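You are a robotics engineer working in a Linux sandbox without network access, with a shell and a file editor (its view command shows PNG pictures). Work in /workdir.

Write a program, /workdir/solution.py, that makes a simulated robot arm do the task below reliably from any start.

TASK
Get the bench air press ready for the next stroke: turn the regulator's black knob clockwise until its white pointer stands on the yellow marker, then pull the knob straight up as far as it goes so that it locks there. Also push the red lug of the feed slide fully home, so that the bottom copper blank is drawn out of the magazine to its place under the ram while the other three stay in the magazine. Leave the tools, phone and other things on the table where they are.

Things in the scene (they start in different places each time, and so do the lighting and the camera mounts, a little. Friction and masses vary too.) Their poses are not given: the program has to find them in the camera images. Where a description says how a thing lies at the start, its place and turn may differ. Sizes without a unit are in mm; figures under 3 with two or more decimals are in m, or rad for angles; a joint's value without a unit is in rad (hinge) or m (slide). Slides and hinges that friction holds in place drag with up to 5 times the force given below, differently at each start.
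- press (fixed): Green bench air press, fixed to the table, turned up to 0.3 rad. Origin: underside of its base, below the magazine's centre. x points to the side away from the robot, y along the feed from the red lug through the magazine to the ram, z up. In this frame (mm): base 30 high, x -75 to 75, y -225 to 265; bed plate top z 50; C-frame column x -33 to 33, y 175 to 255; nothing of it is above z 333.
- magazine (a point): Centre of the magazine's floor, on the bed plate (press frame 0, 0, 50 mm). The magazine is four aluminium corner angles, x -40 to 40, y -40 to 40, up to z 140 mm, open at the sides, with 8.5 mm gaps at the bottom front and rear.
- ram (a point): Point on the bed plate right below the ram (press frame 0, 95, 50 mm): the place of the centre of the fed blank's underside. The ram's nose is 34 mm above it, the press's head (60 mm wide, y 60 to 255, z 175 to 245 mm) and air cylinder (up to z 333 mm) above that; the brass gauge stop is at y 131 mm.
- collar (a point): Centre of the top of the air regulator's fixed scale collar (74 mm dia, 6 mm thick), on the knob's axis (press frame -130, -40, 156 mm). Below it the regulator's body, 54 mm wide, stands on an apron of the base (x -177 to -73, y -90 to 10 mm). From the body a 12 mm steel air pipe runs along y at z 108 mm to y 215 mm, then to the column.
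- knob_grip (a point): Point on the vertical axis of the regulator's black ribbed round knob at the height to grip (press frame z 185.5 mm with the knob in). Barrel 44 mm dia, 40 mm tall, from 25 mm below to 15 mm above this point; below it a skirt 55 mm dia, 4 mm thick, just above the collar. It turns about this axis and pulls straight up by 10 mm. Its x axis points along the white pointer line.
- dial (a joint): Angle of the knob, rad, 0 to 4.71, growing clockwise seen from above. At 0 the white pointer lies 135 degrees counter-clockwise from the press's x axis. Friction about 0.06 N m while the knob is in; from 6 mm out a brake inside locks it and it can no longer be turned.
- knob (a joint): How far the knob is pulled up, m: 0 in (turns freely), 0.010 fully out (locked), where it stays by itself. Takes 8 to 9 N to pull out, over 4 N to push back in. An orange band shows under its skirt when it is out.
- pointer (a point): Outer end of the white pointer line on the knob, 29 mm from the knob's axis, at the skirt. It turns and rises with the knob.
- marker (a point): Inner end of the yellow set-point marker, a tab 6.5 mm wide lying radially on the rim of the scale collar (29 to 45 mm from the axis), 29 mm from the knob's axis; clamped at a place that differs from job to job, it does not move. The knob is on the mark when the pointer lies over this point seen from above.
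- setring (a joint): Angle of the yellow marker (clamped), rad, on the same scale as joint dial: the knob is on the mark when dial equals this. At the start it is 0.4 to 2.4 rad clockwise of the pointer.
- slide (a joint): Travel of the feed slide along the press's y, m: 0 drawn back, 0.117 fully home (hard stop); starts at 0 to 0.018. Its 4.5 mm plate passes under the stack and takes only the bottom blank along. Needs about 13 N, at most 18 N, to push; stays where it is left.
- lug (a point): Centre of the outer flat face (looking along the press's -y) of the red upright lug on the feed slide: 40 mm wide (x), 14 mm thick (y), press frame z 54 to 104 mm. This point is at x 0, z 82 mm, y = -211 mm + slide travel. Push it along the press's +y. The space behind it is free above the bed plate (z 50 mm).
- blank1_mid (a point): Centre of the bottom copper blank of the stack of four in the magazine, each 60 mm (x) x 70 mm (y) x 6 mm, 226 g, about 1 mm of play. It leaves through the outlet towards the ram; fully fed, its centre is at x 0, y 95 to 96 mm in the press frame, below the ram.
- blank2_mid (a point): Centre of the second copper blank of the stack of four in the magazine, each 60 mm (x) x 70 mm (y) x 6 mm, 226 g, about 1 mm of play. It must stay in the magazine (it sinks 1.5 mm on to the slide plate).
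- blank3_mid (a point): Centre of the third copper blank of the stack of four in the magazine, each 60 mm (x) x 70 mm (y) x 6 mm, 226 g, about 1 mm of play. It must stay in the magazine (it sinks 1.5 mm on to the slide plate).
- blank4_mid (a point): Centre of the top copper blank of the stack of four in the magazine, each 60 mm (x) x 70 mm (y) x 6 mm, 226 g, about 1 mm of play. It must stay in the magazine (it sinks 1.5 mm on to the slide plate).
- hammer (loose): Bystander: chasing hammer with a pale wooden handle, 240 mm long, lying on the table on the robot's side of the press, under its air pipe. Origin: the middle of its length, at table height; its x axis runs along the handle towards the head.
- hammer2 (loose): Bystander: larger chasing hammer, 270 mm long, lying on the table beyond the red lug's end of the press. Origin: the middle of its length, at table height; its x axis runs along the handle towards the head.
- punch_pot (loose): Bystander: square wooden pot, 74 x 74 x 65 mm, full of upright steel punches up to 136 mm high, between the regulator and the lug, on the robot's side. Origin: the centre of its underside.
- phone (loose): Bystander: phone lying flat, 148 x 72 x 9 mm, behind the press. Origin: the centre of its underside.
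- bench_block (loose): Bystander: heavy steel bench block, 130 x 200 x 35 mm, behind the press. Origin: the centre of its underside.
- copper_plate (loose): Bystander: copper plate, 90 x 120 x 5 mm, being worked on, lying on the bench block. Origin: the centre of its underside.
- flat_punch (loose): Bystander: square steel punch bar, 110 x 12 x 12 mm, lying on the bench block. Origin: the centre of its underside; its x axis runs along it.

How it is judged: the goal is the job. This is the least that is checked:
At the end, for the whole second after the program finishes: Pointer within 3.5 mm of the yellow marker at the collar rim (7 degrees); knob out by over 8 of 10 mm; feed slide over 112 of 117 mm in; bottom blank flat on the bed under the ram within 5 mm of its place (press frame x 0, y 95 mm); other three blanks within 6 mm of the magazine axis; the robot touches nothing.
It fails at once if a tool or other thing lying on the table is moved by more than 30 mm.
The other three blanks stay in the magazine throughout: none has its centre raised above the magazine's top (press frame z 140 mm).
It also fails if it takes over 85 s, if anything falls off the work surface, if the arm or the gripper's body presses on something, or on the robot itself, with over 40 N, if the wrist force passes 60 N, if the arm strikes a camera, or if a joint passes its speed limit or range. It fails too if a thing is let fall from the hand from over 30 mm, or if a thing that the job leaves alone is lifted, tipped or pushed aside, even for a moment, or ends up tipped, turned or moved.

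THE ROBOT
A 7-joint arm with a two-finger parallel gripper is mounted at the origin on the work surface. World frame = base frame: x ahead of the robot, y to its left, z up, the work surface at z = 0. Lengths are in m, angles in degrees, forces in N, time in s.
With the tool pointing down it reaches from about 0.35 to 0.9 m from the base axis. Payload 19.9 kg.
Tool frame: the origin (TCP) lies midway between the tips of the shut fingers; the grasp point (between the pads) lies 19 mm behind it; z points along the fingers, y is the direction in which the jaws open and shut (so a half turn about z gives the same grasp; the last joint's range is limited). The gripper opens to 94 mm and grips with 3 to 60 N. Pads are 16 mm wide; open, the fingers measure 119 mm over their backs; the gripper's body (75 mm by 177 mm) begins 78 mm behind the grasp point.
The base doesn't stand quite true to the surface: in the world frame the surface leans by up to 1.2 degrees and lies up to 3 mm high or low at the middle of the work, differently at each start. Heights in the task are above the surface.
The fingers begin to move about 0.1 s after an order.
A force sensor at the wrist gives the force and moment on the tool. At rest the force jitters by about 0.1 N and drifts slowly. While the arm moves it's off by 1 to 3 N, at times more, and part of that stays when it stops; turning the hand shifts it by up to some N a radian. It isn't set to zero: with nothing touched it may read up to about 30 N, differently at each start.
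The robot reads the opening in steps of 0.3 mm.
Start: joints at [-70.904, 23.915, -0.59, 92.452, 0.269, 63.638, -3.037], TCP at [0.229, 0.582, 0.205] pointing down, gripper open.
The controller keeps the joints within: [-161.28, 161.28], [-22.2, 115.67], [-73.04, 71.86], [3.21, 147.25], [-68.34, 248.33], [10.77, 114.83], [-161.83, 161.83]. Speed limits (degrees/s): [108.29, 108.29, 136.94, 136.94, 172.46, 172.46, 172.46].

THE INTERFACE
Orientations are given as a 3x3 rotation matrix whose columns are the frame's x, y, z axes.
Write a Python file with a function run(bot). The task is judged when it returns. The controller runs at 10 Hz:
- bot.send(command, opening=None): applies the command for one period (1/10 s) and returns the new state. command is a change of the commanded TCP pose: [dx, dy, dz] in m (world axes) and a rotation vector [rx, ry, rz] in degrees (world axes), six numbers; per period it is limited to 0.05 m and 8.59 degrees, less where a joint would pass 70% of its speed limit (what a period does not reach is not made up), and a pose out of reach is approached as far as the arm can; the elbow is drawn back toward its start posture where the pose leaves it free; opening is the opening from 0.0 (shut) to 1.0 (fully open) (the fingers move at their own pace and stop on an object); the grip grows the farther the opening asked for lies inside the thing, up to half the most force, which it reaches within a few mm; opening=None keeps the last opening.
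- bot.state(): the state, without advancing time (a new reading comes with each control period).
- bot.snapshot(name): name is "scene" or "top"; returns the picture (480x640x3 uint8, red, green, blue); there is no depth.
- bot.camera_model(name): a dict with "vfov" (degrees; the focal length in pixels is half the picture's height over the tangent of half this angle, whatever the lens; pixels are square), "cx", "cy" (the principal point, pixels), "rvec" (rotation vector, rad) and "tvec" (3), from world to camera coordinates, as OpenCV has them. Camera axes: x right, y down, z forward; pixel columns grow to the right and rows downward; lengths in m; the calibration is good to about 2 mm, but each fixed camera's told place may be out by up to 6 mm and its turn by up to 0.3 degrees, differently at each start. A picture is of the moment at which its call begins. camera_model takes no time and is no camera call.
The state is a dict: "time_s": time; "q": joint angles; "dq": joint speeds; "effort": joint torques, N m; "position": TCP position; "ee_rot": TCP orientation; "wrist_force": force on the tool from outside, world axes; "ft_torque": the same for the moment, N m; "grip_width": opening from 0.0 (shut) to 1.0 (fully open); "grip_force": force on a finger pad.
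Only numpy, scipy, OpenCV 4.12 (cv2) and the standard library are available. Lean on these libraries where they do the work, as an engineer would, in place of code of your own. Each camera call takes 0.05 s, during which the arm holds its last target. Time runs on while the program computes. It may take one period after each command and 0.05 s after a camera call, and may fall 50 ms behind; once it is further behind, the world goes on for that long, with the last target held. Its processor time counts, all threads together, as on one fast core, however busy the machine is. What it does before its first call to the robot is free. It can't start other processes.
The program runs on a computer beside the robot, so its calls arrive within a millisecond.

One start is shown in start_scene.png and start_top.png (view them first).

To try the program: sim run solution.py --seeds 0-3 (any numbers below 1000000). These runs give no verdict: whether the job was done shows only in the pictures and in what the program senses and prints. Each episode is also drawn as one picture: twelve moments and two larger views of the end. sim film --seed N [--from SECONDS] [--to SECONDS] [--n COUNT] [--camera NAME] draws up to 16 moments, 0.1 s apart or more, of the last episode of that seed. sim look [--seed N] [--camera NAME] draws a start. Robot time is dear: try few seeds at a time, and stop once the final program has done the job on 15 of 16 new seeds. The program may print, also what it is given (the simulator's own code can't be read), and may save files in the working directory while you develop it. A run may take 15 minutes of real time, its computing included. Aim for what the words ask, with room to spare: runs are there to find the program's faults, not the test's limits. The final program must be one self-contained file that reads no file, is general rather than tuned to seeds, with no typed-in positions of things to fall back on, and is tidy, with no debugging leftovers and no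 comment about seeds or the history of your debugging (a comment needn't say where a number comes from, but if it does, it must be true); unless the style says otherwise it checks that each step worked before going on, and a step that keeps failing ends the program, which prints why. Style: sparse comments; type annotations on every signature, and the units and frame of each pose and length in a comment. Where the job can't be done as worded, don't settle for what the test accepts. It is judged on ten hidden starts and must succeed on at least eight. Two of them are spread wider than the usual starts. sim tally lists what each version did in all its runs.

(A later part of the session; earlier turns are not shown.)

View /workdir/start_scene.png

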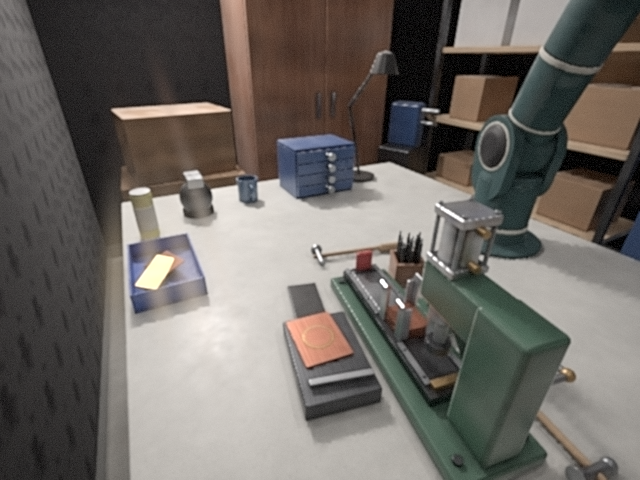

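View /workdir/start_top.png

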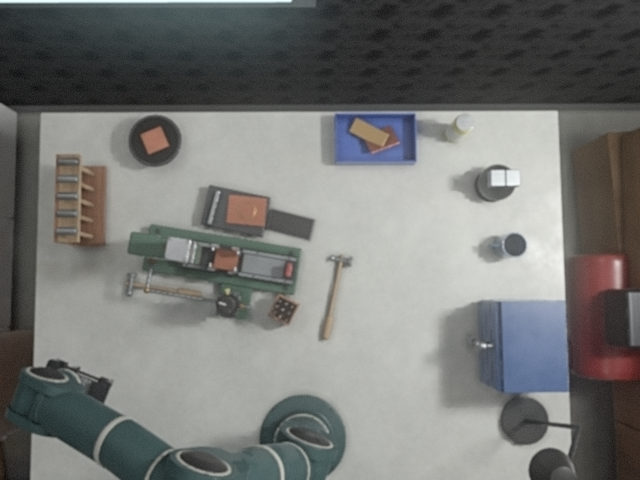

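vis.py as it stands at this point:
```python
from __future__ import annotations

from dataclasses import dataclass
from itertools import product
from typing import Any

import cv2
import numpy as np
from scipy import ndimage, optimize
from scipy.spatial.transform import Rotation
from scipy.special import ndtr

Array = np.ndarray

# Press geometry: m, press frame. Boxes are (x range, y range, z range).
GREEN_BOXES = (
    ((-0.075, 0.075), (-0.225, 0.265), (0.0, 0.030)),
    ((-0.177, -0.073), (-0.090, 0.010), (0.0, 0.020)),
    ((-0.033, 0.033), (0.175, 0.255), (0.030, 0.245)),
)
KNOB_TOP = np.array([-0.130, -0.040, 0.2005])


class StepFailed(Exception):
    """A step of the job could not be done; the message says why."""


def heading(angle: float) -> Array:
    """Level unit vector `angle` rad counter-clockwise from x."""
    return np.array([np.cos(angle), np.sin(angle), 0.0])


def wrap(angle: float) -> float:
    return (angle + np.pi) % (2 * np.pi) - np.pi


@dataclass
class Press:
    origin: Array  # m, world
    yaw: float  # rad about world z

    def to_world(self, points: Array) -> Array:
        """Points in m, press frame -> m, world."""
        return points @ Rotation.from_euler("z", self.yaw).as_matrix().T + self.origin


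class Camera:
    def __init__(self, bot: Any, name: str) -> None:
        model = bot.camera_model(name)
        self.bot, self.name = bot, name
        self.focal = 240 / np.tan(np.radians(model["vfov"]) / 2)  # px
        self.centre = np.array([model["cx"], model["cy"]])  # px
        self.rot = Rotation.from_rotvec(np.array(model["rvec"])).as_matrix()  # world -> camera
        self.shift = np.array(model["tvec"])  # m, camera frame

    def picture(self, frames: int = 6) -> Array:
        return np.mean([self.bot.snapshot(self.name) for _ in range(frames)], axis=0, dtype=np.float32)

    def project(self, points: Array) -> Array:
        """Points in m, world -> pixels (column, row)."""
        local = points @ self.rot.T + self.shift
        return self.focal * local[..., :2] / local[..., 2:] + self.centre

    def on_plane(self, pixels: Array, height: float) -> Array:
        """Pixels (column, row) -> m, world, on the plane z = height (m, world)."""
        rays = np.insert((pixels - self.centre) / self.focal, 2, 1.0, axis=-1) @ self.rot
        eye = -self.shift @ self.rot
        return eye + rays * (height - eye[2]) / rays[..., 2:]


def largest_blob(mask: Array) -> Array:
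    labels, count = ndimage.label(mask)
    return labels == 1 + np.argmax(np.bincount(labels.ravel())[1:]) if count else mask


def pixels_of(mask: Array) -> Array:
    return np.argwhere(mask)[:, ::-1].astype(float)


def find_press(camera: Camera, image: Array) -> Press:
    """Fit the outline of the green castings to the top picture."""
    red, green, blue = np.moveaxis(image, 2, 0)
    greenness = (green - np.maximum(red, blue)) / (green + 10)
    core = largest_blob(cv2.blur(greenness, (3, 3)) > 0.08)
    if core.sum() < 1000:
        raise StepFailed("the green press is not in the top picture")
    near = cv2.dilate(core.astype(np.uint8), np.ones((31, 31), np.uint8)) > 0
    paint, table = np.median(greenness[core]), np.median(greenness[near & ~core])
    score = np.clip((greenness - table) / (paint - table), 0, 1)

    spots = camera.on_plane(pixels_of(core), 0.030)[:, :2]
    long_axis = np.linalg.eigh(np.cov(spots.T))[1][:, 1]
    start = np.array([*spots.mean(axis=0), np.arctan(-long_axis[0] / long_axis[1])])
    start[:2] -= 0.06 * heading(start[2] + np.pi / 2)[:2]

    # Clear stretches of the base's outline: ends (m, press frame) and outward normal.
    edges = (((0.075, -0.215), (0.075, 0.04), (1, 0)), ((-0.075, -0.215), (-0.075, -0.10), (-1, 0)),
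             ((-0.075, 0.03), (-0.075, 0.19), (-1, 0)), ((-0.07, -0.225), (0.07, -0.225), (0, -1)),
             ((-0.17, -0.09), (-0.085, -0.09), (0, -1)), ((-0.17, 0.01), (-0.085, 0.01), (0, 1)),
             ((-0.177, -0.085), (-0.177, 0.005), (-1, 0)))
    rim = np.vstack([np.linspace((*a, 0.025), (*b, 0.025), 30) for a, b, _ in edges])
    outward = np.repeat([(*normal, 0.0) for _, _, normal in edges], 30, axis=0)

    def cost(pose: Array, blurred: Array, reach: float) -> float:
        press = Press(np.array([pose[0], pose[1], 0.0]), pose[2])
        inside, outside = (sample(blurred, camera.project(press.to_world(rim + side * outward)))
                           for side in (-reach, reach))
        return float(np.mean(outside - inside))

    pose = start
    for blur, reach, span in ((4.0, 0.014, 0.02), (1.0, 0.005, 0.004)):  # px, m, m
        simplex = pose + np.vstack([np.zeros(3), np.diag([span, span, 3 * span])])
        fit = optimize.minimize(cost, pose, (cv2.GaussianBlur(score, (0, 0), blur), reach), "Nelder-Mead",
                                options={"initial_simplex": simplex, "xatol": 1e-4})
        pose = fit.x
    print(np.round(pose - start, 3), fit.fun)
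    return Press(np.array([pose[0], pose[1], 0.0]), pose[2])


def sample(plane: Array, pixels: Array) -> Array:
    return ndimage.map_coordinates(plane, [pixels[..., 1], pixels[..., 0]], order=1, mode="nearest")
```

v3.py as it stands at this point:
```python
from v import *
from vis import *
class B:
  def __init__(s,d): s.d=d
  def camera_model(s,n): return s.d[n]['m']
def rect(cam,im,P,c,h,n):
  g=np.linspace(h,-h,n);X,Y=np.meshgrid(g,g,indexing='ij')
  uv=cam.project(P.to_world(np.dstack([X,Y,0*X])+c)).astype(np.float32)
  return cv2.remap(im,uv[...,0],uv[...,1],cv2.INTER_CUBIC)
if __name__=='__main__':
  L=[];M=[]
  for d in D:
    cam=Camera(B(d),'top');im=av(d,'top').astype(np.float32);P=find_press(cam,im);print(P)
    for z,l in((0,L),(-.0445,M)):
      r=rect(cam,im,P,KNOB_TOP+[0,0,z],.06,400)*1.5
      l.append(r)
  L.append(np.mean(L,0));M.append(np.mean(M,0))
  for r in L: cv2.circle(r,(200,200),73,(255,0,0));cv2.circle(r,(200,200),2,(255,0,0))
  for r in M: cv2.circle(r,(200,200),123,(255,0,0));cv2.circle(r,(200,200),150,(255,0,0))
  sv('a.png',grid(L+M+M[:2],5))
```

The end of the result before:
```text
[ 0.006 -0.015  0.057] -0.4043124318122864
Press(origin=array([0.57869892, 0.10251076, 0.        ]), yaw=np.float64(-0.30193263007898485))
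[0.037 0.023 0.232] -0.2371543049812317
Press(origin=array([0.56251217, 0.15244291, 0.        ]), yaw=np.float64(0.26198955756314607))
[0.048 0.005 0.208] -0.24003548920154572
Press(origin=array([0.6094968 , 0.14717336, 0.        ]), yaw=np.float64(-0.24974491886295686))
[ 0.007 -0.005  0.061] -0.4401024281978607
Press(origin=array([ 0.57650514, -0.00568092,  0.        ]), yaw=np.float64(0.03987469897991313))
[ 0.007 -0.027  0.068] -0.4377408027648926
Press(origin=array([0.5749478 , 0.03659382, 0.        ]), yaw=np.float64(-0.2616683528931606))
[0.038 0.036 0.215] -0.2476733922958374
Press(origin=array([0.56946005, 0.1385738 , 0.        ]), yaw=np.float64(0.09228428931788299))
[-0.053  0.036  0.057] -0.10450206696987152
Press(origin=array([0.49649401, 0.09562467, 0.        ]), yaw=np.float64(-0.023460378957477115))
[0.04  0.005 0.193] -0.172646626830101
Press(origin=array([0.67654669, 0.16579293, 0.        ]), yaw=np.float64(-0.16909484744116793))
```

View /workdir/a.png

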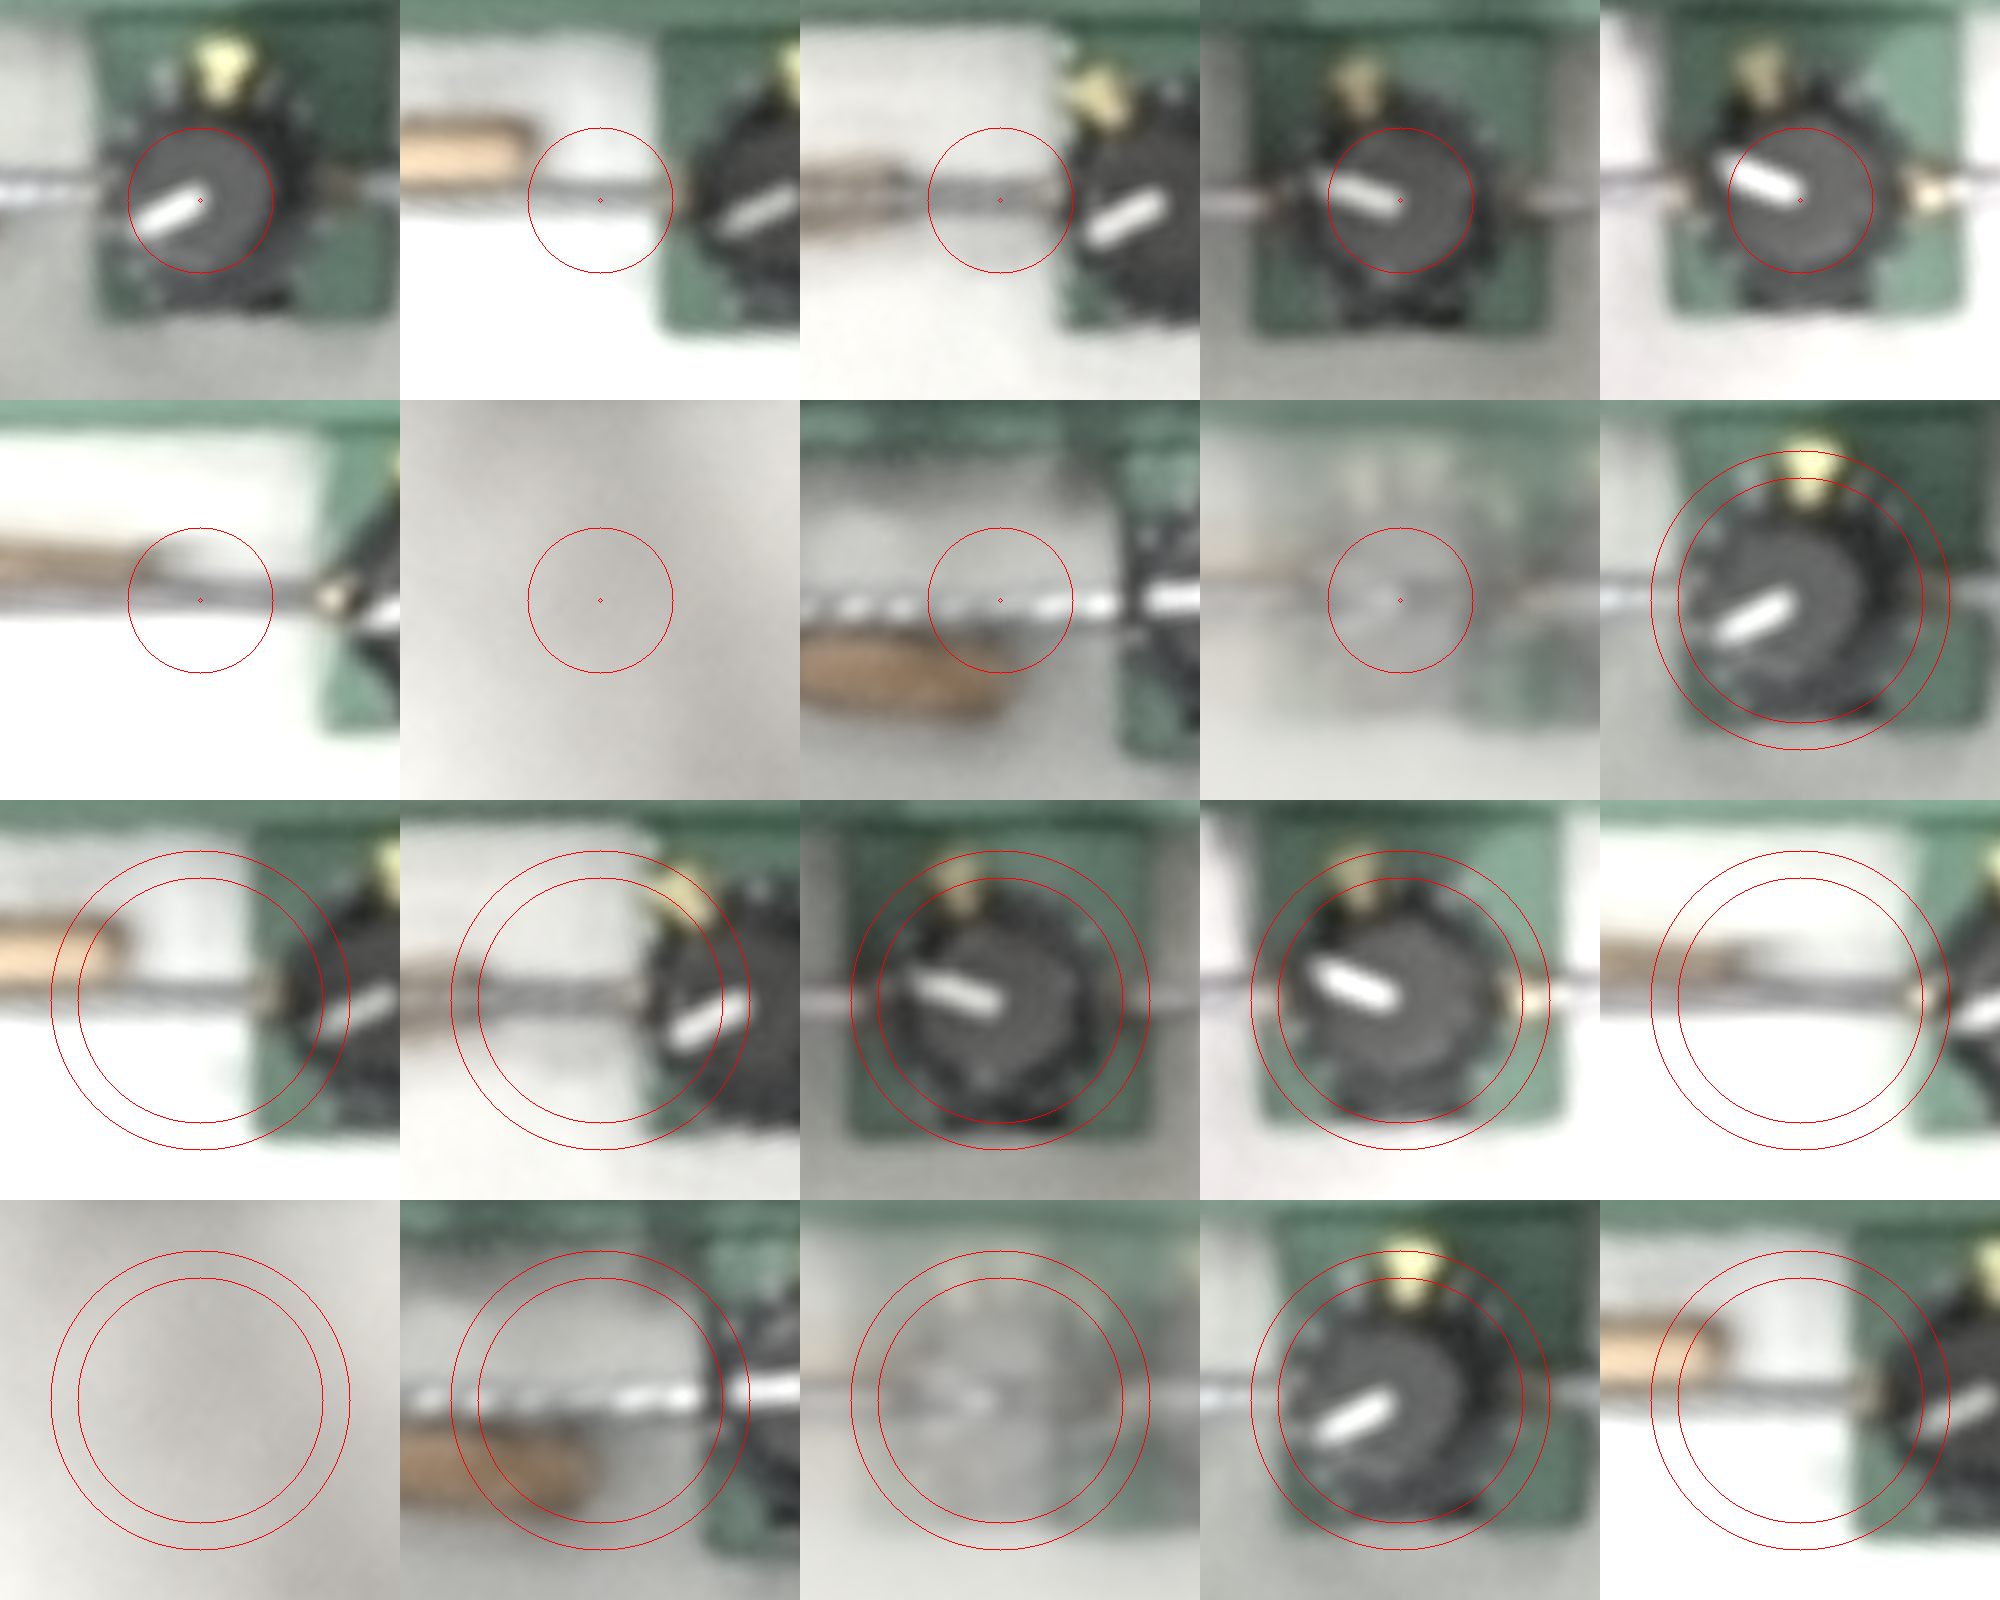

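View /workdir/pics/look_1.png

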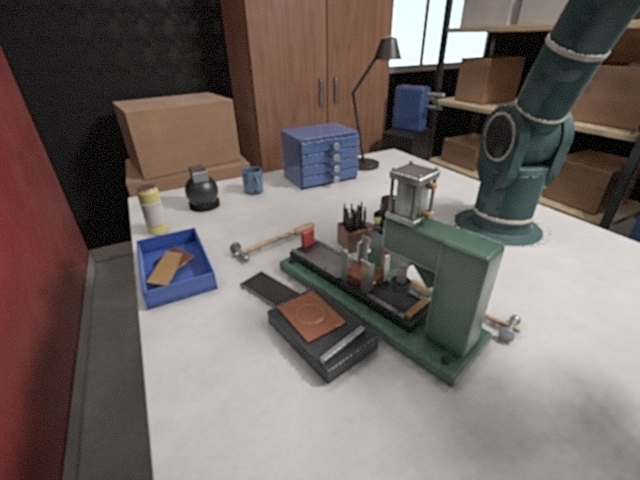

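```bash
cd /workdir; python3 - <<'E'
s=open('vis.py').read()
i=s.index('def find_press')
s=s[:i]+'''def sample(plane: Array, pixels: Array) -> Array:
    return ndimage.map_coordinates(plane, [pixels[..., 1], pixels[..., 0]], order=1, mode="nearest")


def find_press(camera: Camera, image: Array) -> Press:
    """Fit the outline of the green base to the top picture."""
    red, green, blue = np.moveaxis(image, 2, 0)
    greenness = (green - np.maximum(red, blue)) / (green + 10)
    paint = cv2.blur(greenness, (3, 3)) > np.median(greenness) + 0.08
    near = largest_blob(cv2.dilate(paint.astype(np.uint8), np.ones((21, 21), np.uint8)) > 0)
    paint &= near
    if paint.sum() < 1000:
        raise StepFailed("the green press is not in the top picture")
    table = np.median(greenness[near & ~paint])
    score = np.clip((greenness - table) / (np.median(greenness[paint]) - table), 0, 1)

    rim = np.vstack([np.linspace((*a, BASE_TOP), (*b, BASE_TOP), 12) for a, b, _ in BASE_EDGES])
    outward = np.repeat([(*normal, 0.0) for _, _, normal in BASE_EDGES], 12, axis=0)

    def contrast(origins: Array, yaw: float, reach: float) -> Array:
        """Green `reach` m inside the rim less green outside, per origin (m, world) at yaw (rad, world)."""
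        press = Press(origins[..., None, :], yaw)
        inside, outside = (sample(score, camera.project(press.to_world(rim + side * outward)))
                           for side in (-reach, reach))
        return np.mean(inside - outside, axis=-1)

    middle = camera.on_plane(pixels_of(paint), 0.0).mean(axis=0)
    steps = np.arange(-0.09, 0.091, 0.006)
    origins = middle + np.array([(x, y, 0.0) for x, y in product(steps, steps)])
    yaws = np.arange(-0.6, 0.61, 0.04)
    coarse = np.array([contrast(origins, yaw, 0.008) for yaw in yaws])
    best_yaw, best_origin = np.unravel_index(coarse.argmax(), coarse.shape)
    start = np.array([*origins[best_origin, :2], yaws[best_yaw]])
    simplex = start + np.vstack([np.zeros(3), np.diag([0.004, 0.004, 0.02])])
    fit = optimize.minimize(lambda p: -contrast(np.array([p[0], p[1], 0.0]), p[2], 0.004), start,
                            method="Nelder-Mead", options={"initial_simplex": simplex})
    print(np.round(fit.x[:2]-middle[:2],3), fit.fun)
    if -fit.fun < 0.2:
        raise StepFailed("the green patch in the top picture does not have the press's outline")
    return Press(np.array([*fit.x[:2], 0.0]), fit.x[2])


def patch(camera: Camera, image: Array, centre: Array, radius: float) -> tuple[Array, Array]:
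    """Offsets (m, world xy) and colours of the pixels within radius (m) of centre (m, world)."""
    span = np.arange(-24, 25)
    pixels = np.rint(camera.project(centre)).astype(int) + np.dstack(np.meshgrid(span, span)).reshape(-1, 2)
    offsets = (camera.on_plane(pixels, centre[2]) - centre)[:, :2]
    keep = np.hypot(*offsets.T) < radius
    return offsets[keep], image[pixels[keep, 1], pixels[keep, 0]]


def soft_bar(offsets: Array, angle: float, ends: tuple[float, float], width: float, blur: float) -> Array:
    """Blurred radial bar at angle (rad, world), seen at offsets (m, world xy); sizes in m."""
    along, across = offsets @ heading(angle)[:2], offsets @ heading(angle + np.pi / 2)[:2]
    return ((ndtr((along - ends[0]) / blur) - ndtr((along - ends[1]) / blur))
            * (ndtr((across + width / 2) / blur) - ndtr((across - width / 2) / blur)))


def find_pointer(camera: Camera, image: Array, guess: Array) -> tuple[Array, float]:
    """Centre of the knob's top (m, world) near guess (m, world), and the pointer's heading (rad, world)."""
    offsets, colours = patch(camera, image, guess, 0.021)
    light = colours @ LUMA
    dark, bright = np.median(light), light.max()
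    spots = offsets[light > (dark + bright) / 2]
    middle = spots.mean(axis=0)
    axis = np.linalg.eigh(np.cov(spots.T))[1][:, 1]
    angle = np.arctan2(*(axis * np.sign(axis @ middle))[::-1])
    offsets, colours = patch(camera, image, guess, 0.035)
    keep = soft_bar(offsets - middle, angle, (-0.018, 0.015), 0.018, 1e-4) > 0.5
    offsets, light = offsets[keep], colours[keep] @ LUMA
    fit = optimize.least_squares(
        lambda p: p[3] + p[4] * soft_bar(offsets - p[:2], p[2], (0, p[6]), 0.005, p[5]) - light,
        [*(middle - 0.01 * heading(angle)[:2]), angle, dark, bright - dark, 0.0015, .021],
        x_scale=[1e-3, 1e-3, 0.1, 10, 10, 1e-3, 1e-3])
    print('ptr', np.round(fit.x * [1e3, 1e3, 57.3, 1, 1, 1e3, 1e3], 1), np.std(fit.fun).round(1))
    return guess + (*fit.x[:2], 0.0), fit.x[2]
'''
a=s.index('# Press geometry');b=s.index('KNOB_TOP =')
s=s[:a]+'''# Press geometry: m, press frame.
BASE_TOP = 0.030
BASE_EDGES = (  # stretches of the base's outline seen from above: two ends and the outward normal
    ((0.075, -0.215), (0.075, -0.09), (1, 0)), ((0.075, -0.09), (0.075, 0.04), (1, 0)),
    ((-0.075, -0.215), (-0.075, -0.10), (-1, 0)), ((-0.075, 0.03), (-0.075, 0.19), (-1, 0)),
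    ((-0.07, -0.225), (0.07, -0.225), (0, -1)), ((-0.17, -0.09), (-0.085, -0.09), (0, -1)),
    ((-0.17, 0.01), (-0.085, 0.01), (0, 1)), ((-0.177, -0.085), (-0.177, 0.005), (-1, 0)),
)
LUMA = np.array([0.299, 0.587, 0.114])
'''+s[b:]
open('vis.py','w').write(s)
s=open('v3.py').read()
s=s.replace("print(P)","print(P);c,a=find_pointer(cam,im,P.to_world(KNOB_TOP))")
open('v3.py','w').write(s)
E
time python3 v3.py
```

View /workdir/a.png

```text
[-0.012 -0.075] -0.403504341840744
Press(origin=array([0.58061191, 0.10129142, 0.        ]), yaw=np.float64(-0.30894134876387375))
ptr [ -0.8  -0.9 101.2  67.  193.4   3.2  23. ] 4.2
[ 0.057 -0.093] -0.45551446080207825
Press(origin=array([0.57754856, 0.09596601, 0.        ]), yaw=np.float64(0.2634678854907117))
ptr [  2.4  -0.4 131.1  46.9 134.9   3.   23.7] 3.2
[-0.002 -0.056] -0.5094005465507507
Press(origin=array([0.59823311, 0.10308087, 0.        ]), yaw=np.float64(-0.25014527826183963))
ptr [ -0.3  -3.3 103.2  45.2 212.    3.4  25.1] 3.7
[ 0.008 -0.066] -0.4382547438144684
Press(origin=array([ 0.57684194, -0.00489803,  0.        ]), yaw=np.float64(0.042519953723399624))
ptr [ -2.6  -1.2  75.2  50.1 165.8   3.2  24.3] 5.9
[-0.006 -0.071] -0.4544062316417694
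Press(origin=array([0.57571277, 0.03703199, 0.        ]), yaw=np.float64(-0.25925404564546317))
ptr [  0.4  -0.4  53.2  60.2 224.3   3.3  23.1] 5.8
[ 0.04  -0.094] -0.45124587416648865
Press(origin=array([0.57640091, 0.0671628 , 0.        ]), yaw=np.float64(0.09684192381943933))
ptr [  1.9  -3.4 114.   53.3 225.7   3.5  26.2] 4.5
[ 0.028 -0.043] -0.28880569338798523
Press(origin=array([0.61654723, 0.15658949, 0.        ]), yaw=np.float64(-0.03415482512419757))
ptr [ -2.   16.6 -89.1 101.6  87.1   2.6  35.6] 5.4
[ 0.027 -0.046] -0.15761485695838928
Traceback (most recent call last):
  File "/workdir/v3.py", line 13, in <module>
    cam=Camera(B(d),'top');im=av(d,'top').astype(np.float32);P=find_press(cam,im);print(P);c,a=find_pointer(cam,im,P.to_world(KNOB_TOP))
                                                               ~~~~~~~~~~^^^^^^^^
  File "/workdir/vis.py", line 121, in find_press
    raise StepFailed("the green patch in the top picture does not have the press's outline")
vis.StepFailed: the green patch in the top picture does not have the press's outline

real	0m3.952s
user	0m4.385s
sys	0m0.184s
```

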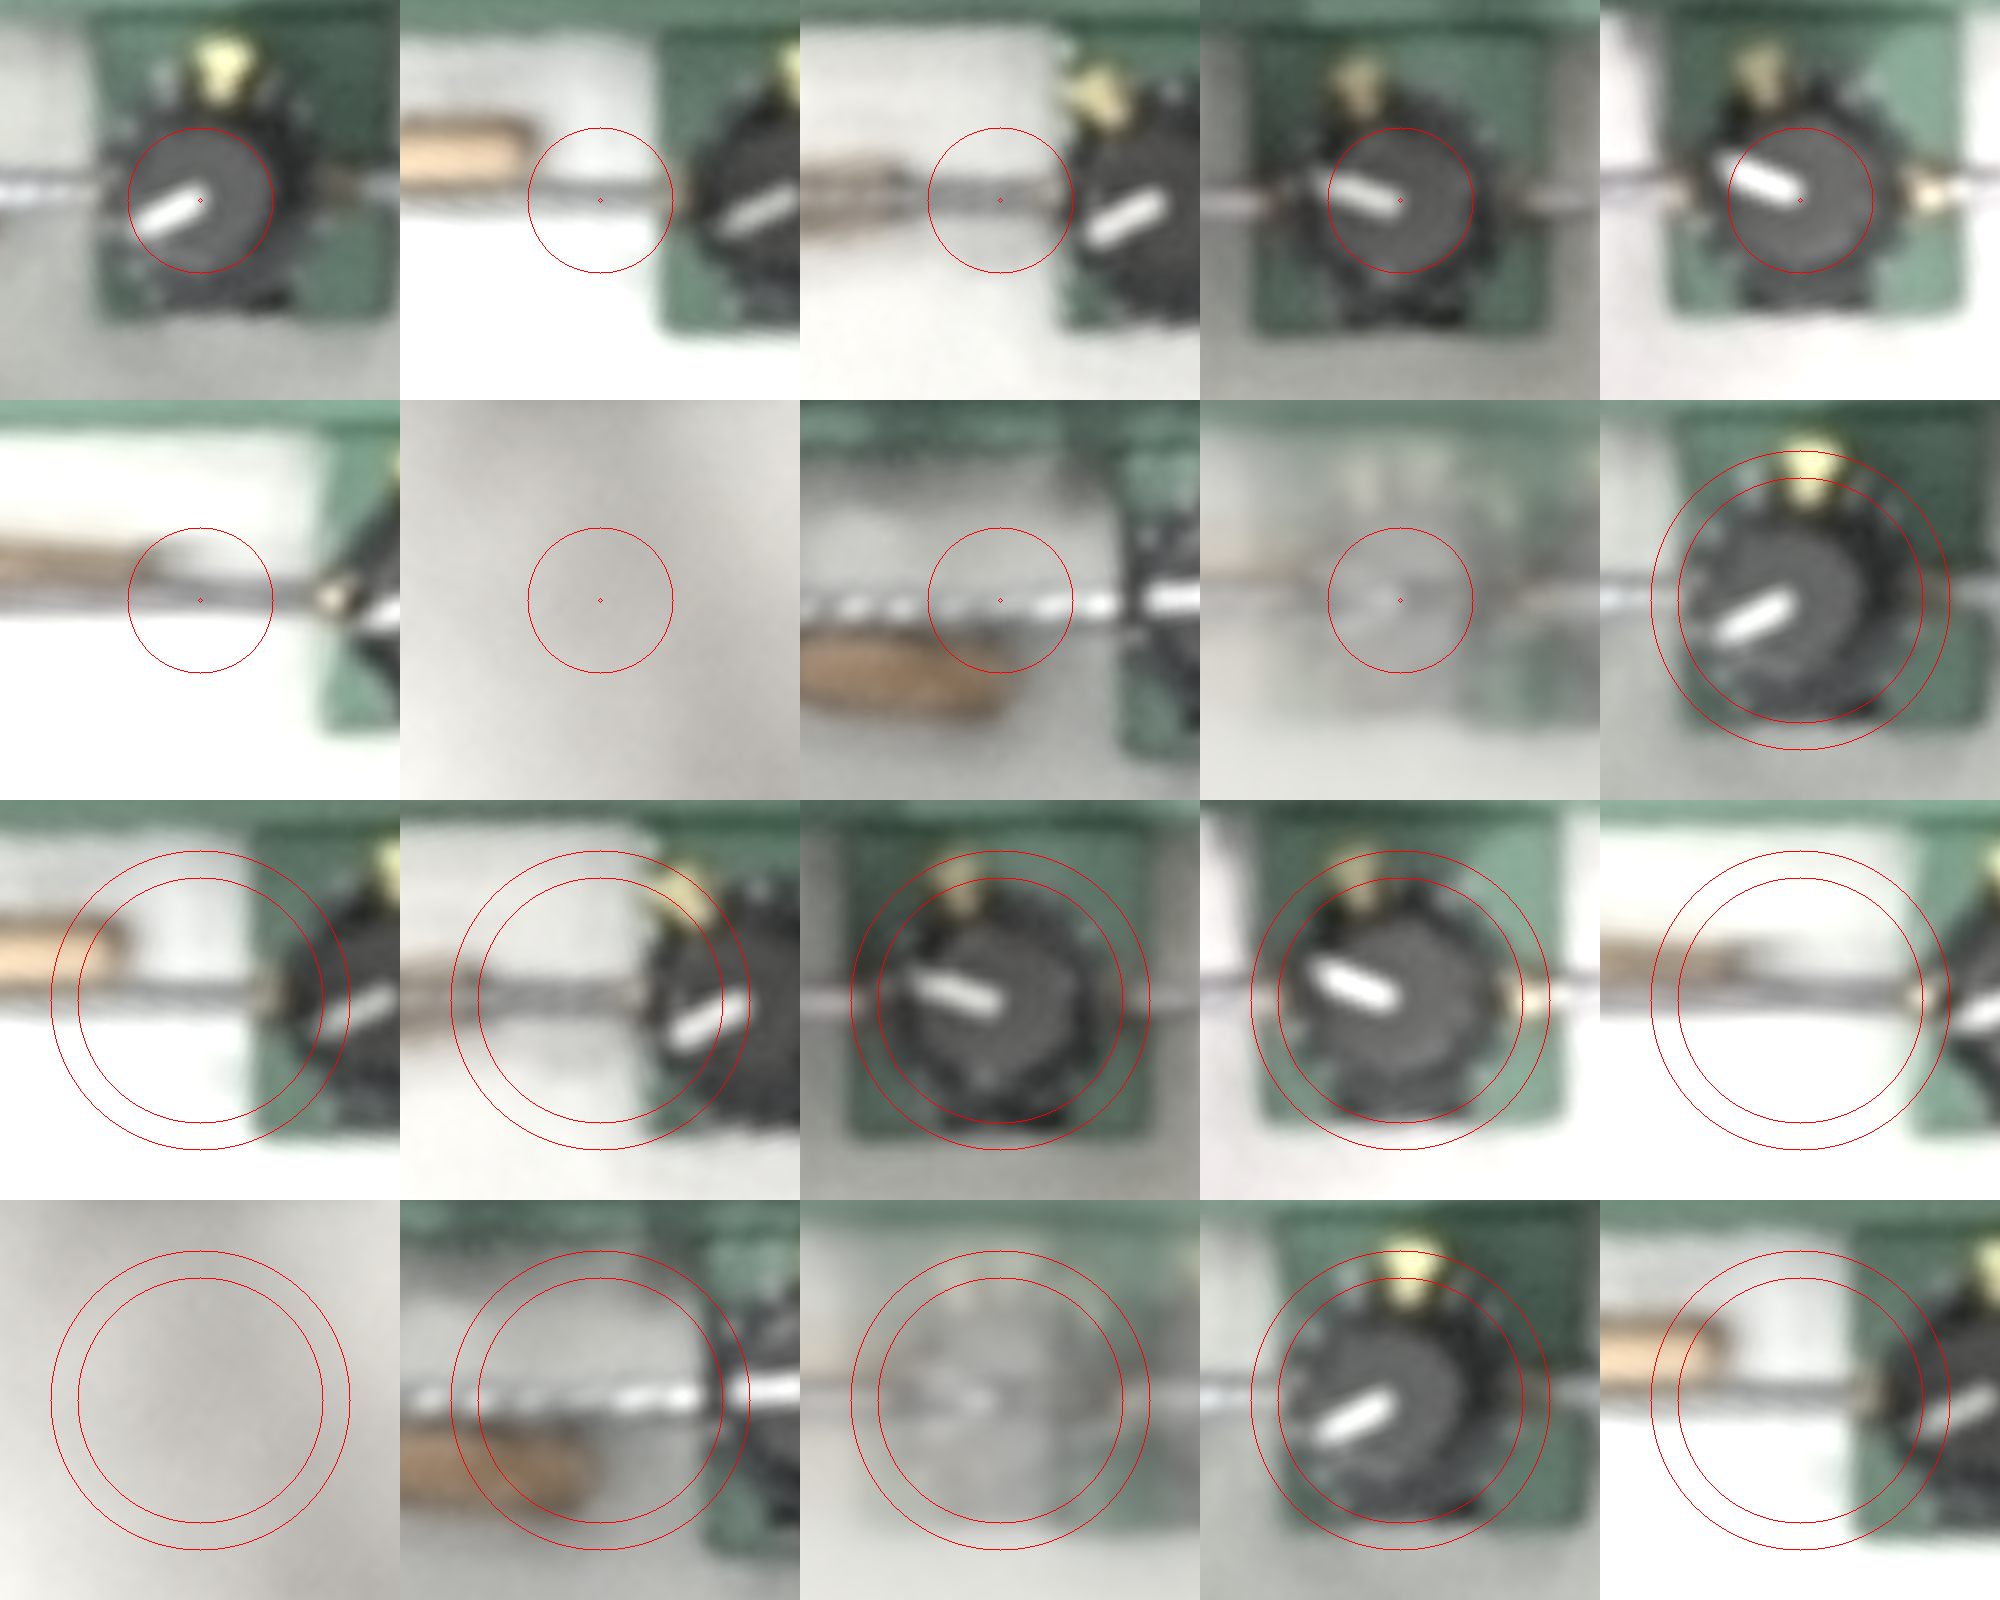

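```bash
cd /workdir; python3 - <<'E'
s=open('vis.py').read()
i=s.index('def find_press');j=s.index('def patch')
s=s[:i]+'''def find_press(camera: Camera, image: Array) -> Press:
    """Fit the outline of the green base to the top picture."""
    red, green, blue = np.moveaxis(image, 2, 0)
    score = np.clip((green - np.maximum(red, blue)) / (green + 10) / 0.15, 0, 1)
    rim = np.vstack([np.linspace((*a, BASE_TOP), (*b, BASE_TOP), 20) for a, b, _ in BASE_EDGES])
    outward = np.repeat([(*normal, 0.0) for _, _, normal in BASE_EDGES], 20, axis=0)

    cell, half = 0.005, 55  # m; cells
    grid = np.stack(np.meshgrid(np.arange(0.2, 1.0, cell), np.arange(-0.7, 0.7, cell), BASE_TOP, indexing="ij"),
                    axis=-1)[:, :, 0]  # m, world: the table in front of the robot
    plan = sample(score, camera.project(grid))
    candidates = []
    for yaw in np.arange(-0.6, 0.61, 0.04):
        kernel = np.zeros((2 * half + 1, 2 * half + 1), np.float32)
        for side in (-1, 1):
            cells = np.rint(Press(np.zeros(3), yaw).to_world(rim + side * 0.008 * outward) / cell).astype(int)
            np.add.at(kernel, (half + cells[:, 0], half + cells[:, 1]), -side)
        match = cv2.filter2D(plan, -1, kernel, borderType=cv2.BORDER_CONSTANT)
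        candidates.append((match.max(), *grid.reshape(-1, 3)[match.argmax(), :2], yaw))

    def contrast(pose: Array) -> float:
        """Green just inside the rim less green just outside; pose is x, y (m) and yaw (rad), world."""
        press = Press(np.array([*pose[:2], 0.0]), pose[2])
        inside, outside = (sample(score, camera.project(press.to_world(rim + reach * outward)))
                           for reach in (-0.005, 0.005))
        return float(np.mean(inside - outside))

    start = np.array(max(candidates)[1:])
    simplex = start + np.vstack([np.zeros(3), np.diag([0.004, 0.004, 0.02])])
    fit = optimize.minimize(lambda pose: -contrast(pose), start, method="Nelder-Mead",
                            options={"initial_simplex": simplex})
    print(fit.fun)
    if -fit.fun < 0.35:
        raise StepFailed("the press's green base is not in the top picture")
    return Press(np.array([*fit.x[:2], 0.0]), fit.x[2])


'''+s[j:]
s=s.replace('''        return np.mean([self.bot.snapshot(self.name) for _ in range(frames)], axis=0, dtype=np.float32)
''','''        """Mean of several frames, white-balanced on the pale table."""
        image = np.mean([self.bot.snapshot(self.name) for _ in range(frames)], axis=0, dtype=np.float32)
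        colours = image[::8, ::8].reshape(-1, 3)
        white = np.median(colours[colours[:, 1] > np.median(colours[:, 1])], axis=0)
        return image * (white.mean() / white)
''')
open('vis.py','w').write(s)
s=open('v3.py').read()
s=s.replace("av(d,'top').astype(np.float32)","cam.picture()").replace("  def camera_model","  k=0\n  def snapshot(s,n): s.k+=1;return s.d[n]['im'][s.k%len(s.d[n]['im'])]\n  def camera_model")
open('v3.py','w').write(s)
E
time python3 v3.py
```

View /workdir/a.png

```text
-0.24111370742321014
Traceback (most recent call last):
  File "/workdir/v3.py", line 15, in <module>
    cam=Camera(B(d),'top');im=cam.picture();P=find_press(cam,im);print(P);c,a=find_pointer(cam,im,P.to_world(KNOB_TOP))
                                              ~~~~~~~~~~^^^^^^^^
  File "/workdir/vis.py", line 124, in find_press
    raise StepFailed("the press's green base is not in the top picture")
vis.StepFailed: the press's green base is not in the top picture

real	0m0.514s
user	0m1.022s
sys	0m0.084s
```

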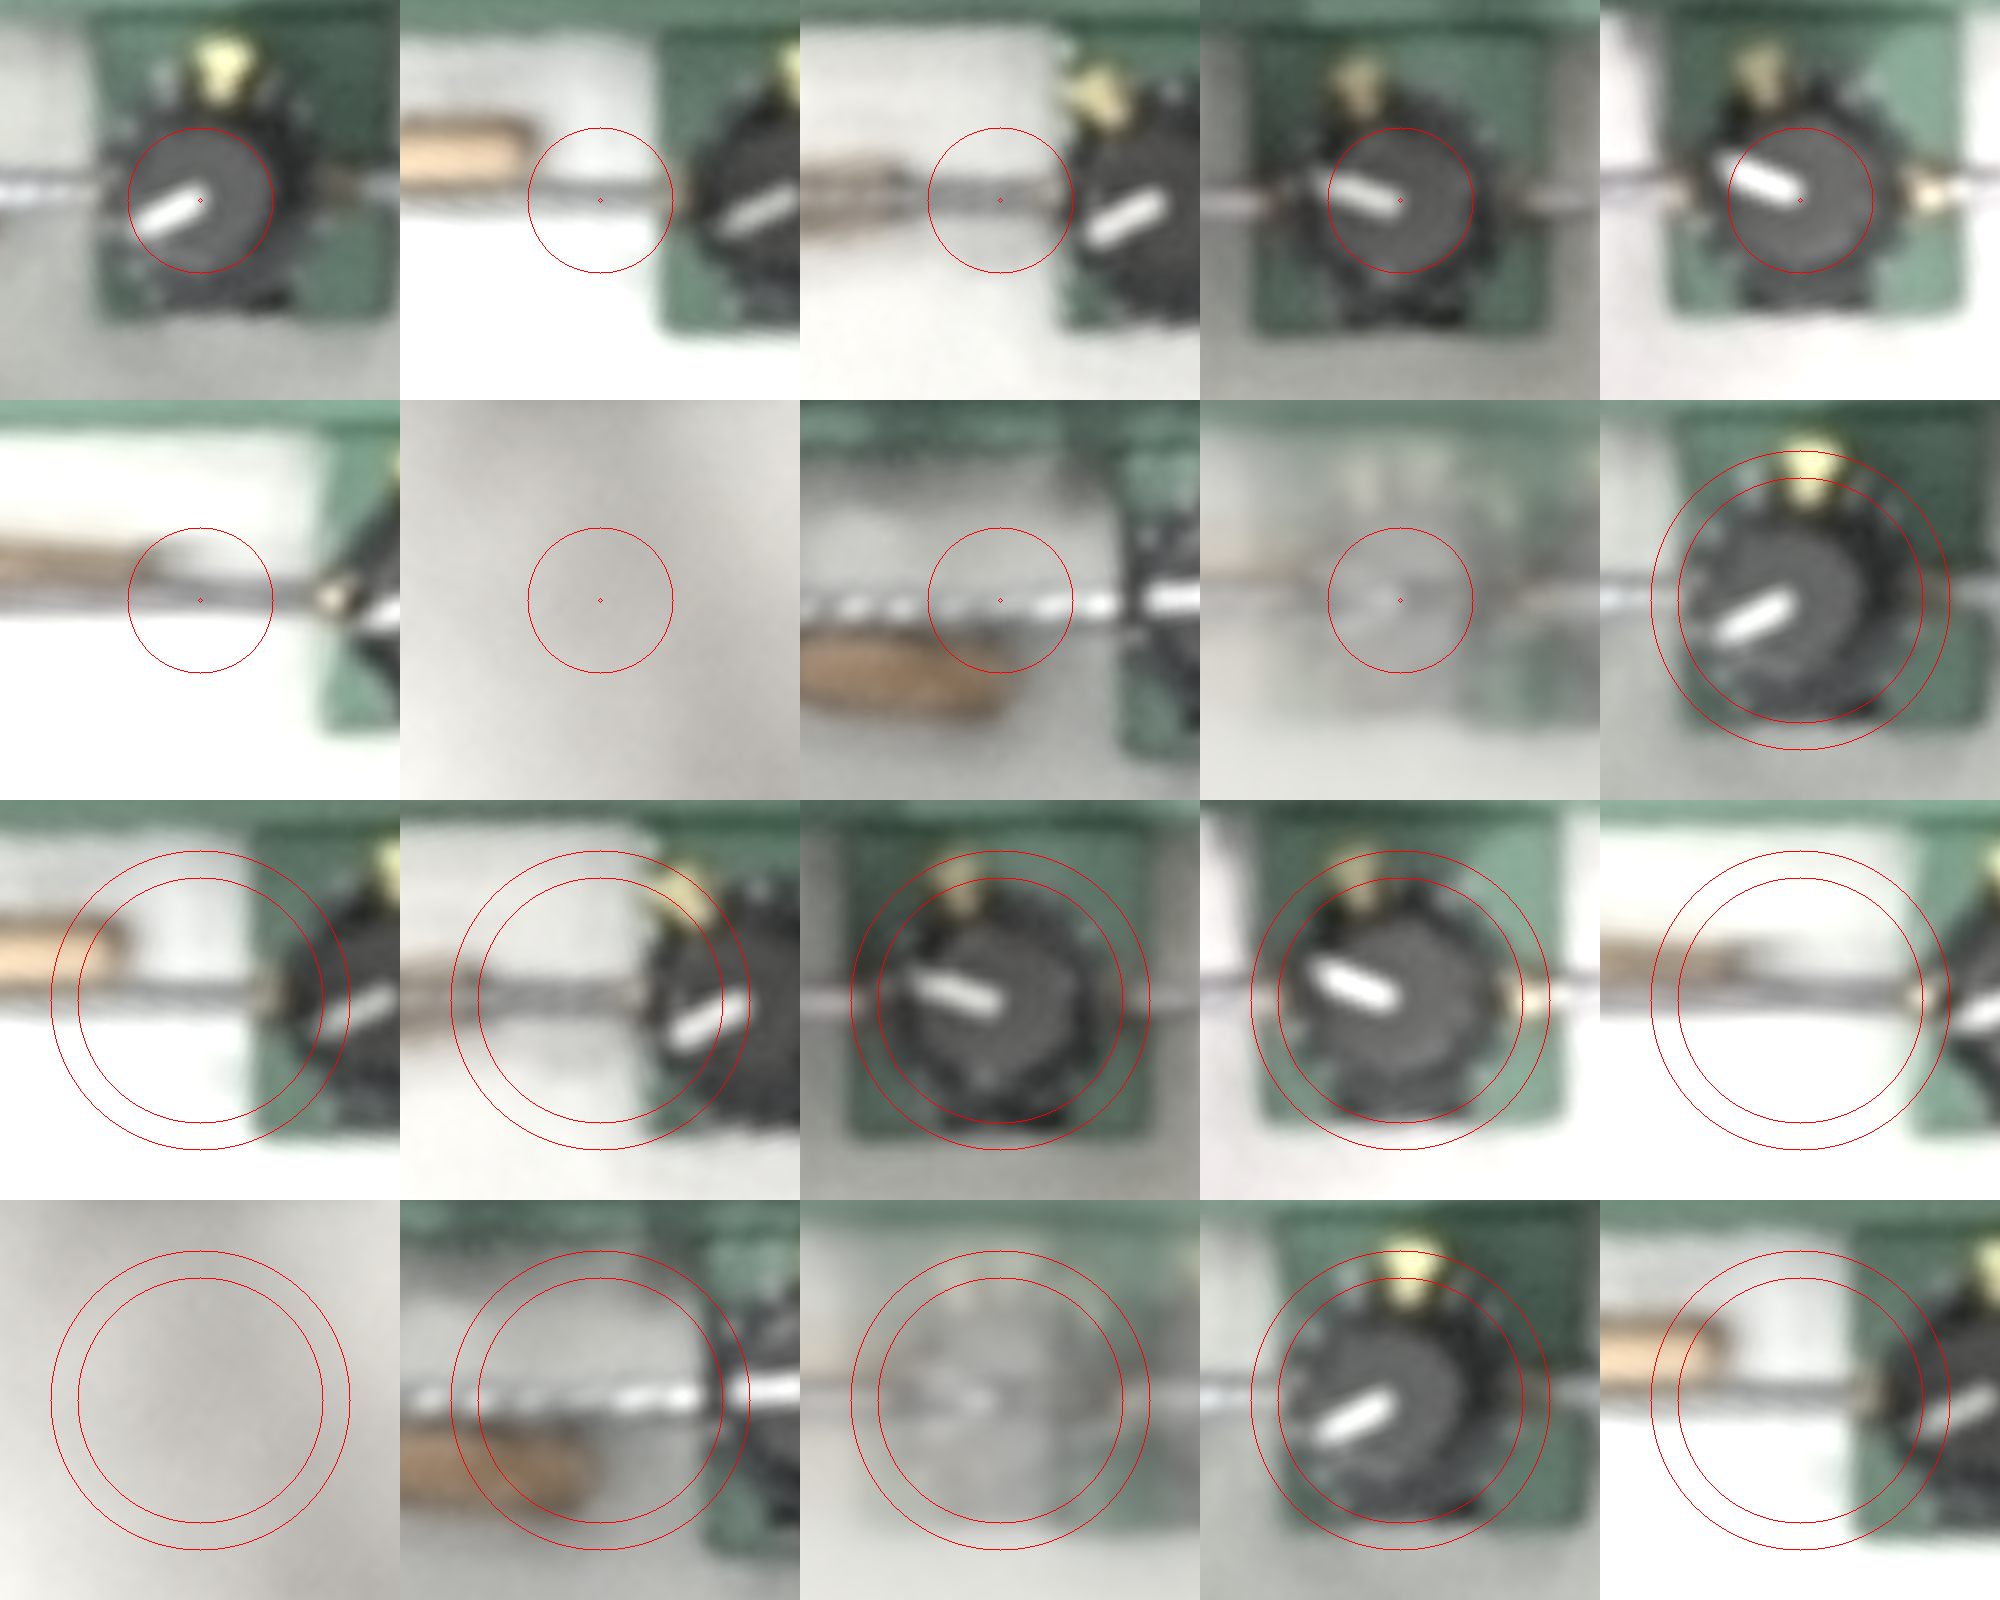

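```bash
cd /workdir; sed -i 's/    print(fit.fun)/    print(fit.fun, start, fit.x, max(candidates)[0]\/160, np.percentile(score,[98,99,99.5,99.9]))/; s/-fit.fun < 0.35/-fit.fun < 0.05/' vis.py; python3 v3.py
```

```text
-0.24111370742321014 [ 0.58  0.1  -0.32] [ 0.58045365  0.10236734 -0.30367311] 0.30449873 [0.0569655  0.38637253 0.49573052 0.61698401]
Press(origin=array([0.58045365, 0.10236734, 0.        ]), yaw=np.float64(-0.3036731074492431))
ptr [ -0.7  -1.2 101.2  66.5 191.3   3.2  23. ] 4.2
-0.36125391721725464 [0.575 0.095 0.28 ] [0.57746373 0.0964258  0.26360774] 0.44059578 [0.13882779 0.54020921 0.67114102 0.76255357]
Press(origin=array([0.57746373, 0.0964258 , 0.        ]), yaw=np.float64(0.2636077360834113))
ptr [  2.5  -0.8 131.1  46.7 134.7   3.   23.7] 3.2
-0.34298640489578247 [ 0.6   0.1  -0.28] [ 0.59826813  0.10250699 -0.2512148 ] 0.4038186 [0.1245787  0.47323742 0.59593668 0.71498205]
Press(origin=array([0.59826813, 0.10250699, 0.        ]), yaw=np.float64(-0.2512147965761522))
ptr [ -0.4  -2.9 103.2  44.9 211.5   3.4  25.1] 3.8
-0.24102702736854553 [ 5.80000000e-01 -1.00000000e-02  5.55111512e-16] [ 0.57780051 -0.00571494  0.0368727 ] 0.32834643 [0.05492348 0.40909629 0.49683255 0.56017647]
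Press(origin=array([ 0.57780051, -0.00571494,  0.        ]), yaw=np.float64(0.03687269711072132))
ptr [ -3.3  -1.1  75.1  49.5 165.2   3.2  24.3] 6.0
-0.33154648542404175 [ 0.575  0.035 -0.28 ] [ 0.57607786  0.03765444 -0.26018798] 0.4092795 [0.12688412 0.50309895 0.64739472 0.741009  ]
Press(origin=array([0.57607786, 0.03765444, 0.        ]), yaw=np.float64(-0.26018797896371926))
ptr [ -0.   -1.1  53.2  60.1 223.7   3.3  23.1] 5.9
-0.3124784827232361 [0.58  0.065 0.08 ] [0.57692869 0.06698098 0.09465297] 0.38721186 [0.09663052 0.46196283 0.58410764 0.66522232]
Press(origin=array([0.57692869, 0.06698098, 0.        ]), yaw=np.float64(0.09465297377003393))
ptr [  1.5  -3.5 114.1  53.  224.5   3.5  26.2] 4.5
-0.2475569248199463 [6.15000000e-01 9.50000000e-02 5.55111512e-16] [ 0.61554294  0.08994868 -0.03644625] 0.30838615 [0.11492589 0.35198308 0.48211741 0.56071332]
Press(origin=array([0.61554294, 0.08994868, 0.        ]), yaw=np.float64(-0.03644624776345443))
ptr [  1.9  -0.8 114.7  58.6 153.6   3.1  22.5] 3.0
-0.2044825553894043 [ 0.67  0.1  -0.2 ] [ 0.66616684  0.10217338 -0.16954819] 0.24905185 [0.04639413 0.32132295 0.44111931 0.53225169]
Press(origin=array([0.66616684, 0.10217338, 0.        ]), yaw=np.float64(-0.1695481881350055))
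ptr [ 2.000e-01 -4.400e+00  8.340e+01  5.530e+01  2.066e+02  3.300e+00
  2.390e+01] 4.2
```

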